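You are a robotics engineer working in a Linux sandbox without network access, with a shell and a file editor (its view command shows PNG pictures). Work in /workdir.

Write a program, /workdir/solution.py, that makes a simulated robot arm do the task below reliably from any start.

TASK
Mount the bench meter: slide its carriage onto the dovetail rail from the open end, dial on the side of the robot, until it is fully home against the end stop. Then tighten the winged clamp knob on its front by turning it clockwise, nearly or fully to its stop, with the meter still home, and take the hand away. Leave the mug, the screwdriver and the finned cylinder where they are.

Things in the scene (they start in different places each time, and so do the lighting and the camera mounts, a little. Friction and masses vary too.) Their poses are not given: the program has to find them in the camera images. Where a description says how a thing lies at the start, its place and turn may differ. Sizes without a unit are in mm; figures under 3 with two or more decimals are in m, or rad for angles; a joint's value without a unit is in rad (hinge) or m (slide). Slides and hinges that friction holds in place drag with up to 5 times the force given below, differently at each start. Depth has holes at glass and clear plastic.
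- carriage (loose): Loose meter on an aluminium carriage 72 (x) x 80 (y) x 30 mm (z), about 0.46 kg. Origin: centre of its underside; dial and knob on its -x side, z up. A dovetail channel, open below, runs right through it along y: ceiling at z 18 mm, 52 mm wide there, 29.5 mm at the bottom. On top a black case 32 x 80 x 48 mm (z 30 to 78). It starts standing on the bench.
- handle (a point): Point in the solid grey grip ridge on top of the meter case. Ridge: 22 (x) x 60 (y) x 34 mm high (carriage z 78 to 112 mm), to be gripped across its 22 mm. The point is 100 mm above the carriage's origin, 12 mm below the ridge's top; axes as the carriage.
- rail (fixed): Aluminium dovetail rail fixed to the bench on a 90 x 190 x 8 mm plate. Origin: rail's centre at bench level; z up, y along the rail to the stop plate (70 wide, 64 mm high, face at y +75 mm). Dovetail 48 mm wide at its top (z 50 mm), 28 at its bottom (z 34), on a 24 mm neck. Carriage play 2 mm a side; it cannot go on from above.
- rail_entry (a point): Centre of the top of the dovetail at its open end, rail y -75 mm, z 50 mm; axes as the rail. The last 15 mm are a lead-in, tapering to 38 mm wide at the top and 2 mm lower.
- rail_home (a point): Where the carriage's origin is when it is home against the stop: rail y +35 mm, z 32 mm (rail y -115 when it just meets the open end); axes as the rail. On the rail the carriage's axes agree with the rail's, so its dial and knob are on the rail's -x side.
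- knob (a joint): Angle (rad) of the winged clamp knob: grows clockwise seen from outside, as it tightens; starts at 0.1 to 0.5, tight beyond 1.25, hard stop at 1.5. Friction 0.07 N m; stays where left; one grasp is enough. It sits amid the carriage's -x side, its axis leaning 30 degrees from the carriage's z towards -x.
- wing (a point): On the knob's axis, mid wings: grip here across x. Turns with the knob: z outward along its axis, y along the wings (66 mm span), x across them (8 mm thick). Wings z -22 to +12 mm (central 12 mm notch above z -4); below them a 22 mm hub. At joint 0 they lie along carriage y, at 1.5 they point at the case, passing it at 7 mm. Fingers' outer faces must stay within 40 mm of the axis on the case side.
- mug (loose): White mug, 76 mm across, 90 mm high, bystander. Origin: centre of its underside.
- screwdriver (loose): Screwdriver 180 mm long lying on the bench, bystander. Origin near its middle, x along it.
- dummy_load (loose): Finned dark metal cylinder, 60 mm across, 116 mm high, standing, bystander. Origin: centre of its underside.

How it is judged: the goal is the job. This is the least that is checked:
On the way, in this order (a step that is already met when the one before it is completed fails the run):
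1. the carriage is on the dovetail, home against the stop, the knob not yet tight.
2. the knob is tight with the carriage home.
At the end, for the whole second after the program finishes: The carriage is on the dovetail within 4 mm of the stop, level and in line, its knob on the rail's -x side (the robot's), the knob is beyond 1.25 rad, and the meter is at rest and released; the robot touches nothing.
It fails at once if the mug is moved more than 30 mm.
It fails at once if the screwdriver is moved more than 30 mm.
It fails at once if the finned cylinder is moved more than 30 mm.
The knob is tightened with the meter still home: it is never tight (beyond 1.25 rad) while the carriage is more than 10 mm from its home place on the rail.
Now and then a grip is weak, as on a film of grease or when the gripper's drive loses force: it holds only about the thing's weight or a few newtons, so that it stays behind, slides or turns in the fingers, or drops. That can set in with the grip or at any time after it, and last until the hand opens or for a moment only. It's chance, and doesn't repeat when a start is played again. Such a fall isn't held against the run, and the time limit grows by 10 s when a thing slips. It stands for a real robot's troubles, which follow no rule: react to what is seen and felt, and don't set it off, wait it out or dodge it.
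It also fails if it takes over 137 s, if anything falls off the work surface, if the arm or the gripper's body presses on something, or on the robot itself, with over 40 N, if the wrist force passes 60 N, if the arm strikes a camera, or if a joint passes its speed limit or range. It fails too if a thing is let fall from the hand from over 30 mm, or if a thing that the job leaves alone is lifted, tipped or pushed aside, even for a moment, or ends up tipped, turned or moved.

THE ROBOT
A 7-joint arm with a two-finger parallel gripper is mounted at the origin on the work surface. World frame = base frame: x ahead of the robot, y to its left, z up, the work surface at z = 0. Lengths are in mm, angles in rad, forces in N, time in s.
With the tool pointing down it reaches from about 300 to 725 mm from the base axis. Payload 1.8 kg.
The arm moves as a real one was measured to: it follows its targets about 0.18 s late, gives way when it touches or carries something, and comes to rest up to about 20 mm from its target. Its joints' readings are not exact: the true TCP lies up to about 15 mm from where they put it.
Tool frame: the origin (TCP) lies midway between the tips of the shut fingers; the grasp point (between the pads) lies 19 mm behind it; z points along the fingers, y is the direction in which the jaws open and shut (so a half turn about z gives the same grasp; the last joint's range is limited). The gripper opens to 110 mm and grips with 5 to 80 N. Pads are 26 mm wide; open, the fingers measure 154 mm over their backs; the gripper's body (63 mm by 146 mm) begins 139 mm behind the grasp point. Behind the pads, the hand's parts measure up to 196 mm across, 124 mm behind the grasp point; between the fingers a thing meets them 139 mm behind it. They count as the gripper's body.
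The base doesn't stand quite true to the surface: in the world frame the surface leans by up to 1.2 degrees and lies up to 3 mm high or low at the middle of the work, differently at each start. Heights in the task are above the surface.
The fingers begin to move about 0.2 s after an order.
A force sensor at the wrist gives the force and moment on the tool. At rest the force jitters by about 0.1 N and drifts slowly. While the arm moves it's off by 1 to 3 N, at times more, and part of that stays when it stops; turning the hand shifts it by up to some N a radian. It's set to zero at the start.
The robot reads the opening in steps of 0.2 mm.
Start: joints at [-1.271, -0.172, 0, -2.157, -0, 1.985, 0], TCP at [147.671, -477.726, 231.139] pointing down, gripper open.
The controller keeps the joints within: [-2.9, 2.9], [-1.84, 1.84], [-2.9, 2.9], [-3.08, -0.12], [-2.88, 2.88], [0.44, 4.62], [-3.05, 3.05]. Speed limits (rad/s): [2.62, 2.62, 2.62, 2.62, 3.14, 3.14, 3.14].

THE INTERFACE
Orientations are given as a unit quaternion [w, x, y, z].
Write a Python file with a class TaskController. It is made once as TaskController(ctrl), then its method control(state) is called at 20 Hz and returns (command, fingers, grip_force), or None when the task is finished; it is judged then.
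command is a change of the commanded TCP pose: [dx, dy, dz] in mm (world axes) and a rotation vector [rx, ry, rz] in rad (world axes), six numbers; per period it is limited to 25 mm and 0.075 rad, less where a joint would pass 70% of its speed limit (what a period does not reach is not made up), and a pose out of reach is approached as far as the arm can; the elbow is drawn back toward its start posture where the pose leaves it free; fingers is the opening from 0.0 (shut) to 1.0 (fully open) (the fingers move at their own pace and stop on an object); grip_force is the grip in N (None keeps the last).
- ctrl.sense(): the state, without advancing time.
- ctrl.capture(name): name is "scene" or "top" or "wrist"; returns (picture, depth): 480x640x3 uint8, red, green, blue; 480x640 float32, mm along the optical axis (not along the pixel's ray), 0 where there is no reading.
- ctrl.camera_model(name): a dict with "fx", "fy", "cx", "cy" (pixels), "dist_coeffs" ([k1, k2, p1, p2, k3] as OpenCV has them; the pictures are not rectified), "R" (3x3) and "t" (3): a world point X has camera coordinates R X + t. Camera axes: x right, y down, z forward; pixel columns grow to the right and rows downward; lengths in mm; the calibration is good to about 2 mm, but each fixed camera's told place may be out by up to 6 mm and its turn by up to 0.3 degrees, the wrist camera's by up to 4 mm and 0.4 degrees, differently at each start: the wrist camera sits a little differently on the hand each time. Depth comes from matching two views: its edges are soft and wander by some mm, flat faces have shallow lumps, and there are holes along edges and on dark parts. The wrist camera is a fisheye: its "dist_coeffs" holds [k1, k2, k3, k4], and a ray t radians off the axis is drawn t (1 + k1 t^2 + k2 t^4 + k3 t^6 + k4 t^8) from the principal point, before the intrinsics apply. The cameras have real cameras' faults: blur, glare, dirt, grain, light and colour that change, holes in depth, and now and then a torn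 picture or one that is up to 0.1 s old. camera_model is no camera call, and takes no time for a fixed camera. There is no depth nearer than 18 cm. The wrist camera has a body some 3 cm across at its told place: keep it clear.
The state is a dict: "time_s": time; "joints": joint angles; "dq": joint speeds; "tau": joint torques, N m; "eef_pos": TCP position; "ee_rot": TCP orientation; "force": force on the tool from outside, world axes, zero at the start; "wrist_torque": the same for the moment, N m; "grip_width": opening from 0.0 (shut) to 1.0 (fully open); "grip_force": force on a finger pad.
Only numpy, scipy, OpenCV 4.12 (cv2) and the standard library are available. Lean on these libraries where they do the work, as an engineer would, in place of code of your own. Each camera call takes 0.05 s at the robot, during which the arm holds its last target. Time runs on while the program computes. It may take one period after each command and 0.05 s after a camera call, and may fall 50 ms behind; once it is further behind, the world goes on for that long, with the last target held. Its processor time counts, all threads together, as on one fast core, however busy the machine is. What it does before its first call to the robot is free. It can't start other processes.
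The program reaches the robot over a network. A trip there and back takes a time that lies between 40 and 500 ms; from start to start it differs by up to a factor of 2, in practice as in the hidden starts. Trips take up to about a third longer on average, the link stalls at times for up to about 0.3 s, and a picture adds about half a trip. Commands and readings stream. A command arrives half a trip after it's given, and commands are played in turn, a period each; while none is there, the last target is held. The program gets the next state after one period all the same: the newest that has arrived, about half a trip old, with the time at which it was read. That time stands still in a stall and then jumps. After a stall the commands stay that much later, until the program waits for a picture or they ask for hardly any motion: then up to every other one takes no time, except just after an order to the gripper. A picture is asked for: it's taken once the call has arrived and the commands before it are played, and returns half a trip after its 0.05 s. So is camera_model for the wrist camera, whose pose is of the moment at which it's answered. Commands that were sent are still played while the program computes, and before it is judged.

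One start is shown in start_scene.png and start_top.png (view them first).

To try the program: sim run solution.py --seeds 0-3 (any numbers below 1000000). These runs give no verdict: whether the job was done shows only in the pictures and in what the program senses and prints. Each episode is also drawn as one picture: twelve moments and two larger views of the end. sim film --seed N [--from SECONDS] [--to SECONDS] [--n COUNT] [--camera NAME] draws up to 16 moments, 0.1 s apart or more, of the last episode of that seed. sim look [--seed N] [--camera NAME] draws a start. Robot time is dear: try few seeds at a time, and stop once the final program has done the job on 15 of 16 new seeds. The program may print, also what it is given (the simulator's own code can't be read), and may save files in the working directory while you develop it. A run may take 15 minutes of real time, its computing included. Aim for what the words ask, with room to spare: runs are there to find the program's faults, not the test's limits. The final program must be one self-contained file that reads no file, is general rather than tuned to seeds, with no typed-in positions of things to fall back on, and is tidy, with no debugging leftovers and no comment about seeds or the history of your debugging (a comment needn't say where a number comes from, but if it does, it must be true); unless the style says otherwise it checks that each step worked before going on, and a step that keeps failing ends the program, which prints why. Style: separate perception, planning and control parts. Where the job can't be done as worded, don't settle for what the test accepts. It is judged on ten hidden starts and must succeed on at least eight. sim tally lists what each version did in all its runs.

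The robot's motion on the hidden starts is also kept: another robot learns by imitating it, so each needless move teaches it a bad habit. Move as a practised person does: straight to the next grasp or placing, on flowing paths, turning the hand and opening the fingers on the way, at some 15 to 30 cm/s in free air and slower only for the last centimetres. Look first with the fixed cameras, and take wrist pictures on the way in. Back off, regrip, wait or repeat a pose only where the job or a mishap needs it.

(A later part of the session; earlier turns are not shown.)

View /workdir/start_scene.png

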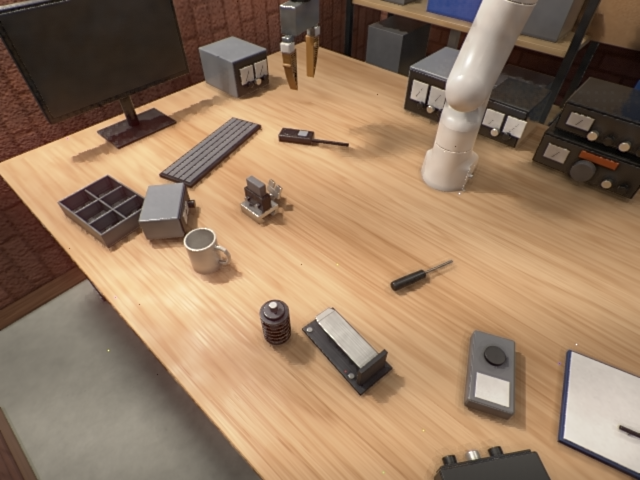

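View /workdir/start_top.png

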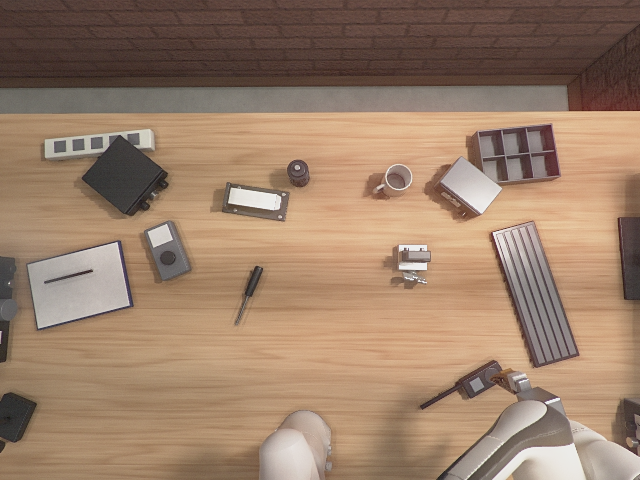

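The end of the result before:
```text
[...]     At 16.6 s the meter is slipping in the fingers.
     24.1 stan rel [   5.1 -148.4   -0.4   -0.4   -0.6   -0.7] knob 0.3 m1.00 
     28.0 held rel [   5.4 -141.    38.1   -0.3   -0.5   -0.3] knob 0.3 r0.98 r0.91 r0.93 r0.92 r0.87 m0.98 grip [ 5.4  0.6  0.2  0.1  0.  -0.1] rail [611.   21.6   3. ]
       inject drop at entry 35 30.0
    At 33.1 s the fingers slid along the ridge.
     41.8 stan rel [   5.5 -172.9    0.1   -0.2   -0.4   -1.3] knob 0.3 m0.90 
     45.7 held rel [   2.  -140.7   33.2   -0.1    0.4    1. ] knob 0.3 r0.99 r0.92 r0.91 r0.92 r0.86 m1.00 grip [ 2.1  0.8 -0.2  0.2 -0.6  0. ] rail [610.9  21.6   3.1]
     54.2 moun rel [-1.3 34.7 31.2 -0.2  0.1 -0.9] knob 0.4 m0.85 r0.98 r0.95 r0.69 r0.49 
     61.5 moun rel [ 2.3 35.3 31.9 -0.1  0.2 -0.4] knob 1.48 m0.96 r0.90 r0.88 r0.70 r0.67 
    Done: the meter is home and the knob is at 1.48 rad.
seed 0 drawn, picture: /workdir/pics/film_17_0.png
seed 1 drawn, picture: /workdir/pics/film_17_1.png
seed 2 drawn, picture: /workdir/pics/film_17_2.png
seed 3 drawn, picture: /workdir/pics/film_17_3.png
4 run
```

```bash
cd /workdir; python3 dev/show.py 34078 31.5 35.6 4; python3 dev/show.py 72452 9.8 14 4; python3 dev/show.py 72452 29.8 41 6; sim film --seed 3 --from 30 --to 41 --n 12 --camera wrist
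```

View /workdir/pics/part_3_3.png

```text
delay 0.5233333333333334 [0.48, 0.48, 0.47, 0.48, 0.47, 0.48, 0.48, 0.48, 0.48]
31.66 tighten/turn_knob  e  -0.3   2.9  -1.0   0.0   0.1   0.3 |m  -0.0  34.7  31.3  -0.0   0.1  -0.7 |F   0.0   0.4  -0.9 |-0.05 4.0 60
31.86 tighten/turn_knob  e  -1.9   2.2  -0.3  -0.9   0.4   1.8 |m  -0.0  34.7  31.3  -0.0   0.1  -0.7 |F   0.1   0.7  -1.4 |-0.07 4.0 60
32.06 tighten/turn_knob  e  -2.8   0.9   0.6  -3.5   1.0   6.3 |m  -0.0  34.7  31.3  -0.0   0.1  -0.7 |F  -0.4   0.8  -1.4 |-0.02 4.0 60
32.26 tighten/turn_knob  e  -2.5   1.0   0.8  -7.4   1.7  13.1 |m  -0.0  34.7  31.3  -0.0   0.1  -0.7 |F  -5.3  -1.7   0.7 |-0.13 4.0 60
32.46 tighten/turn_knob  e  -2.3   0.9   0.7 -11.2   2.5  19.3 |m  -0.0  34.7  31.3  -0.0   0.1  -0.7 |F  -7.4  -2.4   4.1 |-0.22 4.0 60
32.66 tighten/turn_knob  e  -1.9   0.7   0.5 -13.7   3.3  23.5 |m  -0.0  34.7  31.3  -0.0   0.1  -0.7 |F  -7.4  -3.6   5.1 |-0.22 4.0 60
32.86 tighten/turn_knob  e  -1.8   0.4  -0.1 -15.1   4.0  25.7 |m  -0.0  34.7  31.3  -0.0   0.1  -0.7 |F  -6.9  -4.1   6.2 |-0.22 4.0 60
33.06 tighten/turn_knob  e  -1.9  -0.7  -0.7 -14.8   4.1  25.5 |m  -0.0  34.7  31.3  -0.0   0.1  -0.7 |F  -6.4  -5.3   5.7 |-0.21 4.0 60
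33.26 tighten/turn_knob  e  -2.1  -1.5  -1.3 -12.9   3.8  22.9 |m  -0.0  34.7  31.3  -0.0   0.1  -0.7 |F  -6.0  -6.1   4.7 |-0.18 4.0 60
33.46 tighten/turn_knob  e  -2.2  -1.9  -1.7  -9.9   3.6  18.1 |m  -0.0  34.7  31.3  -0.0   0.1  -0.7 |F  -7.5  -7.1   4.7 |-0.21 4.2 60
33.66 tighten/turn_knob  e  -2.1  -1.9  -2.4  -6.1   2.7  11.7 |m  -0.0  34.7  31.3  -0.0   0.1  -0.7 |F  -8.1  -7.5   5.8 |-0.18 4.2 60
33.86 tighten/turn_knob  e  -1.8  -1.4  -3.0  -1.8   1.2   4.3 |m  -0.0  34.7  31.3  -0.0   0.1  -0.7 |F  -8.2  -7.2   5.0 |-0.18 4.2 60
34.06 tighten/turn_knob  e  -1.3  -1.0  -3.4   1.3   0.1  -1.4 |m  -0.0  34.7  31.3  -0.0   0.1  -0.7 |F  -7.7  -6.3   4.1 |-0.20 4.0 60
34.26 ghten/release/hold e  -1.4  -1.0  -3.3   1.5  -0.1  -2.2 |m  -0.0  34.7  31.3  -0.0   0.1  -0.7 |F  -7.1  -5.1   2.9 |-0.15 4.0 60
34.46 ghten/release/hold e  -1.2  -1.4  -3.2   0.4  -0.2  -0.5 |m  -0.0  34.7  31.3  -0.0   0.1  -0.7 |F  -6.9  -5.1   1.9 |-0.03 4.0 60
34.66 ghten/release/hold e  -1.2  -1.8  -3.2  -0.2  -0.3   0.3 |m  -0.0  34.7  31.3  -0.0   0.1  -0.7 |F  -3.6  -4.3  -1.9 |-0.02 4.0 60
34.86 tighten/move       e  -0.3  -1.4  -2.5  -0.2  -0.4   0.3 |m  -0.0  34.7  31.3  -0.0   0.1  -0.7 |F  -0.6  -1.5  -1.7 |-0.01 27.1 0
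35.06 tighten/move       e   0.3  -0.6  -8.3  -0.2  -0.5   0.4 |m  -0.0  34.7  31.3  -0.0   0.1  -0.7 |F   0.1   0.1  -0.2 |0.01 31.9 0
35.26 tighten/move       e  -0.3  -1.3 -27.1  -0.2  -0.5   0.4 |m  -0.0  34.7  31.3  -0.0   0.1  -0.7 |F   0.2   0.0  -0.3 |-0.00 32.1 0
35.46 tighten/move       e   7.2  -3.6 -54.8  -0.2  -0.5   0.4 |m  -0.0  34.7  31.3  -0.0   0.1  -0.7 |F  -0.1   0.1  -0.2 |0.02 32.1 0
delay 0.5733333333333333 [0.55, 0.55, 0.55, 0.55, 0.56, 0.55, 0.55, 0.55, 0.55, 0.55, 0.55, 0.55]
9.87 mount/thread/slide e   2.6 -10.3  -2.6  -0.4   0.4   0.7 |m   1.6 -122.4  32.7  -0.4   0.4   0.7 |F   0.1   0.1   0.1 |0.00 19.7 60
10.07 mount/thread/slide e   3.4 -13.5  -3.3  -0.3   0.3   0.7 |m   2.5 -120.3  32.0  -0.3   0.2   0.7 |F   0.0   0.3  -0.1 |0.01 19.7 60
10.27 mount/thread/slide e   3.4 -17.7  -2.5  -0.2   0.1   0.5 |m   2.5 -119.1  32.2  -0.2   0.1   0.6 |F  -0.1  -0.3  -0.1 |-0.01 19.7 60
10.47 mount/thread/slide e   3.4 -19.3  -1.1  -0.1   0.1   0.4 |m   2.6 -113.5  33.0  -0.1   0.1   0.4 |F  -0.5  -0.3  -0.3 |-0.01 19.7 60
10.67 mount/thread/slide e   3.5 -27.1   0.1  -0.3  -0.1   0.1 |m   2.5 -111.1  33.8  -0.3  -0.1   0.1 |F  -0.2  -1.6  -0.3 |0.02 19.7 60
10.87 mount/thread/slide e   4.0 -41.8   0.4  -0.4  -0.2  -0.0 |m   2.6 -110.6  34.1  -0.4  -0.2  -0.0 |F  -0.0  -3.6  -0.3 |-0.08 19.7 60
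11.07 mount/thread/slide e   4.5 -56.4   1.5  -0.5  -0.3  -0.1 |m   2.7 -108.4  35.3  -0.5  -0.3  -0.1 |F  -0.4  -5.8   0.7 |-0.10 19.7 60
11.27 mount/thread/slide e   5.0 -69.8   3.1  -0.9  -0.5  -0.2 |m   2.8 -105.4  37.0  -1.0  -0.4  -0.2 |F  -0.2  -8.5   0.7 |-0.11 19.7 60
11.47 mount/thread/slide e   5.5 -77.2   5.2  -1.8  -0.5  -0.3 |m   3.0 -101.4  39.3  -1.8  -0.4  -0.2 |F  -0.3 -11.8   1.4 |-0.15 19.7 60
11.67 mount/thread/slide e   5.5 -70.8   7.5  -2.4  -0.7  -0.3 |m   3.6 -93.6  42.3  -2.5  -0.5  -0.3 |F  -0.9 -13.9   3.3 |-0.17 19.7 60
11.87 mount/thread/slide e   5.2 -62.9   9.4  -2.4  -0.9  -0.4 |m   4.1 -77.0  45.3  -2.5  -0.7  -0.4 |F  -1.4 -13.6   4.3 |-0.15 19.7 60
12.07 mount/thread/slide e   5.6 -64.6   9.0  -2.4  -0.9  -0.4 |m   4.5 -63.6  46.0  -2.4  -0.8  -0.3 |F  -0.6 -12.5   4.6 |-0.15 19.7 60
12.27 mount/thread/slide e   6.3 -71.1   8.7  -2.4  -1.0  -0.4 |m   5.0 -62.1  46.9  -2.4  -0.8  -0.4 |F  -1.2 -13.4   5.6 |-0.16 19.7 60
12.47 mount/thread/slide e   6.7 -63.5   7.4  -2.4  -1.0  -0.5 |m   5.8 -54.1  46.9  -2.4  -0.9  -0.4 |F  -1.3 -13.8   5.8 |-0.18 19.7 60
12.67 mount/thread/slide e   5.0 -46.3   8.2  -2.1  -0.8  -0.4 |m   4.5 -30.9  49.9  -2.2  -0.7  -0.4 |F  -1.6 -11.0   5.9 |0.18 19.7 60
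12.87 mount/thread/slide e   4.8 -49.1   7.0  -2.6  -0.8  -0.3 |m   4.2 -29.8  49.4  -2.7  -0.6  -0.3 |F   0.4 -12.8   5.7 |-0.11 19.7 60
13.07 ead/draw_back/move e   4.7 -46.4   7.0  -2.6  -0.8  -0.3 |m   4.2 -29.8  49.4  -2.7  -0.6  -0.3 |F   0.4 -12.2   5.4 |-0.12 19.7 60
13.27 ead/draw_back/move e   4.2 -34.4   7.3  -2.7  -0.8  -0.4 |m   4.2 -29.8  49.4  -2.7  -0.6  -0.3 |F   0.8 -15.1   2.8 |-0.20 19.7 60
13.47 ead/draw_back/move e   3.6 -20.4   7.7  -2.8  -0.8  -0.4 |m   4.2 -29.8  49.4  -2.7  -0.6  -0.3 |F   0.8 -15.7   2.3 |-0.18 19.7 60
13.67 ead/draw_back/move e   2.9  -6.9   8.1  -2.8  -0.8  -0.4 |m   4.2 -29.8  49.4  -2.7  -0.6  -0.3 |F   0.3 -13.5   4.2 |-0.17 19.7 60
13.87 ead/draw_back/move e   2.2   5.8   8.8  -2.7  -0.8  -0.6 |m   4.2 -29.8  49.4  -2.7  -0.6  -0.3 |F   0.2  -9.5   6.2 |-0.12 19.7 60
delay 0.5733333333333333 [0.55, 0.55, 0.55, 0.55, 0.56, 0.55, 0.55, 0.55, 0.55, 0.55, 0.55, 0.55]
29.91 mount/thread/slide e   1.6 -19.7  -0.1   0.0   0.3   0.7 |m   0.6 -108.5  33.6   0.1   0.2   0.7 |F   0.4   0.0  -0.1 |-0.01 19.7 60
30.21 mount/thread/slide e   2.1 -33.2   0.0   0.1   0.2   0.5 |m   0.7 -100.4  34.0   0.1   0.2   0.5 |F   0.1   0.0   0.2 |-0.00 19.7 60
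30.51 mount/thread/slide e   2.8 -46.0  -0.9   0.1   0.1   0.4 |m   1.0 -87.7  33.4   0.1   0.1   0.4 |F   0.0  -0.5  -0.2 |0.00 21.2 7
30.81 mount/thread/slide e   6.7 -50.9   8.5   0.0  -0.8   0.3 |m   6.5 -67.6  44.4  -0.0  -0.8   0.3 |F  -1.0  -1.3   6.0 |-0.04 25.9 1
31.11 mount/thread/slide e   5.7 -54.8   8.6  -0.0  -0.8   0.2 |m   5.5 -46.1  46.9  -0.1  -0.8   0.2 |F  -1.1  -2.3   6.7 |-0.06 18.9 60
31.41 mount/thread/slide e   6.0 -45.7   7.0  -0.1  -0.9   0.3 |m   6.2 -20.8  48.0  -0.2  -0.9   0.2 |F  -1.8  -1.9   6.8 |-0.06 18.9 60
31.71 mount/thread/slide e   5.7 -25.5   4.9   0.1  -0.9   0.3 |m   6.9   7.4  48.5   0.1  -0.9   0.3 |F  -1.2  -1.2   5.9 |-0.05 18.9 60
32.01 mount/thread/slide e   5.1 -15.3   3.3   0.2  -1.0   0.4 |m   6.9  24.4  48.9   0.2  -1.0   0.3 |F  -0.2  -0.6   5.6 |-0.02 18.9 60
32.31 mount/thread/slide e   5.0 -15.5   2.2   0.2  -1.0   0.4 |m   6.9  30.9  49.3   0.2  -1.0   0.3 |F  -0.1  -1.2   5.9 |-0.03 18.9 60
32.61 mount/thread/slide e   4.6 -14.7   3.0   0.3  -0.9   0.4 |m   6.6  38.4  50.4   0.2  -1.0   0.4 |F  -0.3  -1.2   4.7 |-0.02 18.9 60
32.91 mount/thread/slide e   4.1 -13.5   3.4   0.3  -0.9   0.4 |m   6.2  46.2  51.0   0.2  -1.0   0.4 |F   0.1  -0.5   3.5 |0.00 18.9 60
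33.21 own/draw_back/move e   3.4  -6.7   3.6   0.3  -0.9   0.4 |m   6.1  49.5  51.1   0.3  -1.0   0.4 |F   1.3  -0.8   1.7 |0.03 18.9 60
33.51 own/draw_back/move e   2.1  18.0   4.4   0.3  -1.0   0.3 |m   6.1  49.5  51.1   0.3  -1.0   0.4 |F   2.2  -1.1   0.8 |0.06 18.9 60
33.81 own/draw_back/move e   1.2  39.6   5.3   0.3  -1.0   0.3 |m   6.1  49.5  51.1   0.3  -1.0   0.4 |F   1.8   2.2   1.4 |0.04 18.9 60
34.11 own/draw_back/move e   1.5  45.8   5.9  -0.0  -0.9  -0.2 |m   6.1  49.5  51.1   0.3  -1.0   0.4 |F  -0.3   2.2   4.9 |-0.05 18.9 60
34.41 own/draw_back/move e   1.8  40.0   6.5  -0.3  -0.7  -0.4 |m   6.1  49.5  51.1   0.3  -1.0   0.4 |F  -1.0   0.8   5.0 |-0.05 18.9 60
34.71 own/draw_back/move e   1.3  41.5   7.2  -0.1  -0.6  -0.5 |m   6.1  49.5  51.1   0.3  -1.0   0.4 |F  -0.9   1.3   5.8 |-0.05 18.9 60
35.01 own/draw_back/move e   0.3  41.5   7.9   0.0  -0.5  -0.6 |m   6.1  49.5  51.1   0.3  -1.0   0.4 |F   0.0   1.7   3.7 |0.01 18.9 60
35.31 own/draw_back/move e  -0.6  41.4   7.6   0.1  -0.6  -0.7 |m   6.1  49.5  51.1   0.3  -1.0   0.4 |F   0.9   0.7   1.7 |0.03 18.9 60
35.61 own/draw_back/move e  -1.8  39.7   6.6   0.0  -0.6  -0.7 |m   6.1  49.5  51.1   0.3  -1.0   0.4 |F   0.4   0.5   1.9 |0.01 18.9 60
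35.91 own/draw_back/move e  -3.8  40.3   5.4  -0.0  -0.5  -0.7 |m   6.1  49.5  51.1   0.3  -1.0   0.4 |F   0.5   0.3   1.6 |-0.01 18.9 60
36.21 own/draw_back/move e  -6.4  35.1   1.3  -0.1  -0.1  -0.7 |m   6.1  49.5  51.1   0.3  -1.0   0.4 |F   0.2   0.3   0.4 |-0.01 18.9 60
36.51 recover/set_down   e  -5.0  15.8   2.2  -0.1  -0.2  -0.7 |m   6.1  49.5  51.1   0.3  -1.0   0.4 |F  -0.1  -0.1  -0.1 |0.01 18.9 60
36.81 recover/set_down   e  -3.5  -0.2   9.5  -0.2  -0.3  -0.8 |m   6.1  49.5  51.1   0.3  -1.0   0.4 |F  -0.2  -0.1   0.2 |-0.01 18.9 60
37.11 recover/set_down   e  -3.9  -1.1  14.8  -0.2  -0.1  -0.7 |m   6.1  49.5  51.1   0.3  -1.0   0.4 |F   0.3   0.1   0.4 |0.01 18.9 60
37.41 recover/set_down   e  -5.6  -0.0  15.4  -0.1   0.5  -0.5 |m   6.1  49.5  51.1   0.3  -1.0   0.4 |F   0.5   0.3   0.4 |0.01 18.9 60
37.71 recover/set_down   e  -1.4   0.7  15.7  -0.1   0.2  -0.2 |m   6.1  49.5  51.1   0.3  -1.0   0.4 |F   0.1   0.1   0.2 |-0.00 18.9 60
38.01 recover/set_down   e   1.5   0.2  21.7  -0.1  -0.2  -0.2 |m   6.1  49.5  51.1   0.3  -1.0   0.4 |F  -0.5   0.4   3.4 |0.01 18.9 60
38.31 cover/release/hold e   1.0   0.0  -0.6   0.0  -0.1   0.0 |m   6.1  49.5  51.1   0.3  -1.0   0.4 |F  -0.9   0.8   6.8 |0.02 18.9 60
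38.61 cover/release/hold e   2.2   0.5  -1.6  -0.0  -0.4   0.1 |m   6.1  49.5  51.1   0.3  -1.0   0.4 |F  -1.2   0.8   9.3 |0.02 18.9 60
38.91 recover/move       e   2.1  -0.7  -6.1   0.0  -0.4  -0.0 |m   6.1  49.5  51.1   0.3  -1.0   0.4 |F  -0.0  -0.1   5.8 |-0.01 58.7 0
39.21 recover/move       e   3.7  -0.9 -44.8   0.0  -0.4   0.0 |m   6.1  49.5  51.1   0.3  -1.0   0.4 |F   0.1   0.1   5.9 |-0.01 60.0 0
39.51 recover/move       e   2.1  -0.7 -55.7   0.2   0.1   0.0 |m   6.1  49.5  51.1   0.3  -1.0   0.4 |F   0.1   0.1   5.1 |-0.01 60.0 0
39.81 recover/hold       e   1.3   0.5 -14.7   0.3   0.2   0.0 |m   6.1  49.5  51.1   0.3  -1.0   0.4 |F  -0.5   0.2   5.7 |0.00 60.0 0
40.66 nt/take_meter/move e  -3.0  12.6   8.3   0.4  -0.3   0.7 |m   4.2 -173.2  -0.3  -0.3   0.0  -1.6 |F   0.1  -0.1   5.8 |0.00 60.0 0
40.96 ke_meter/look/hold e  -5.5  23.8  13.2   0.5  -0.5   1.3 |m   4.2 -173.2  -0.3  -0.3   0.0  -1.6 |F   0.1   0.1   5.9 |0.00 60.0 0
picture: /workdir/pics/part_3_3.png
```

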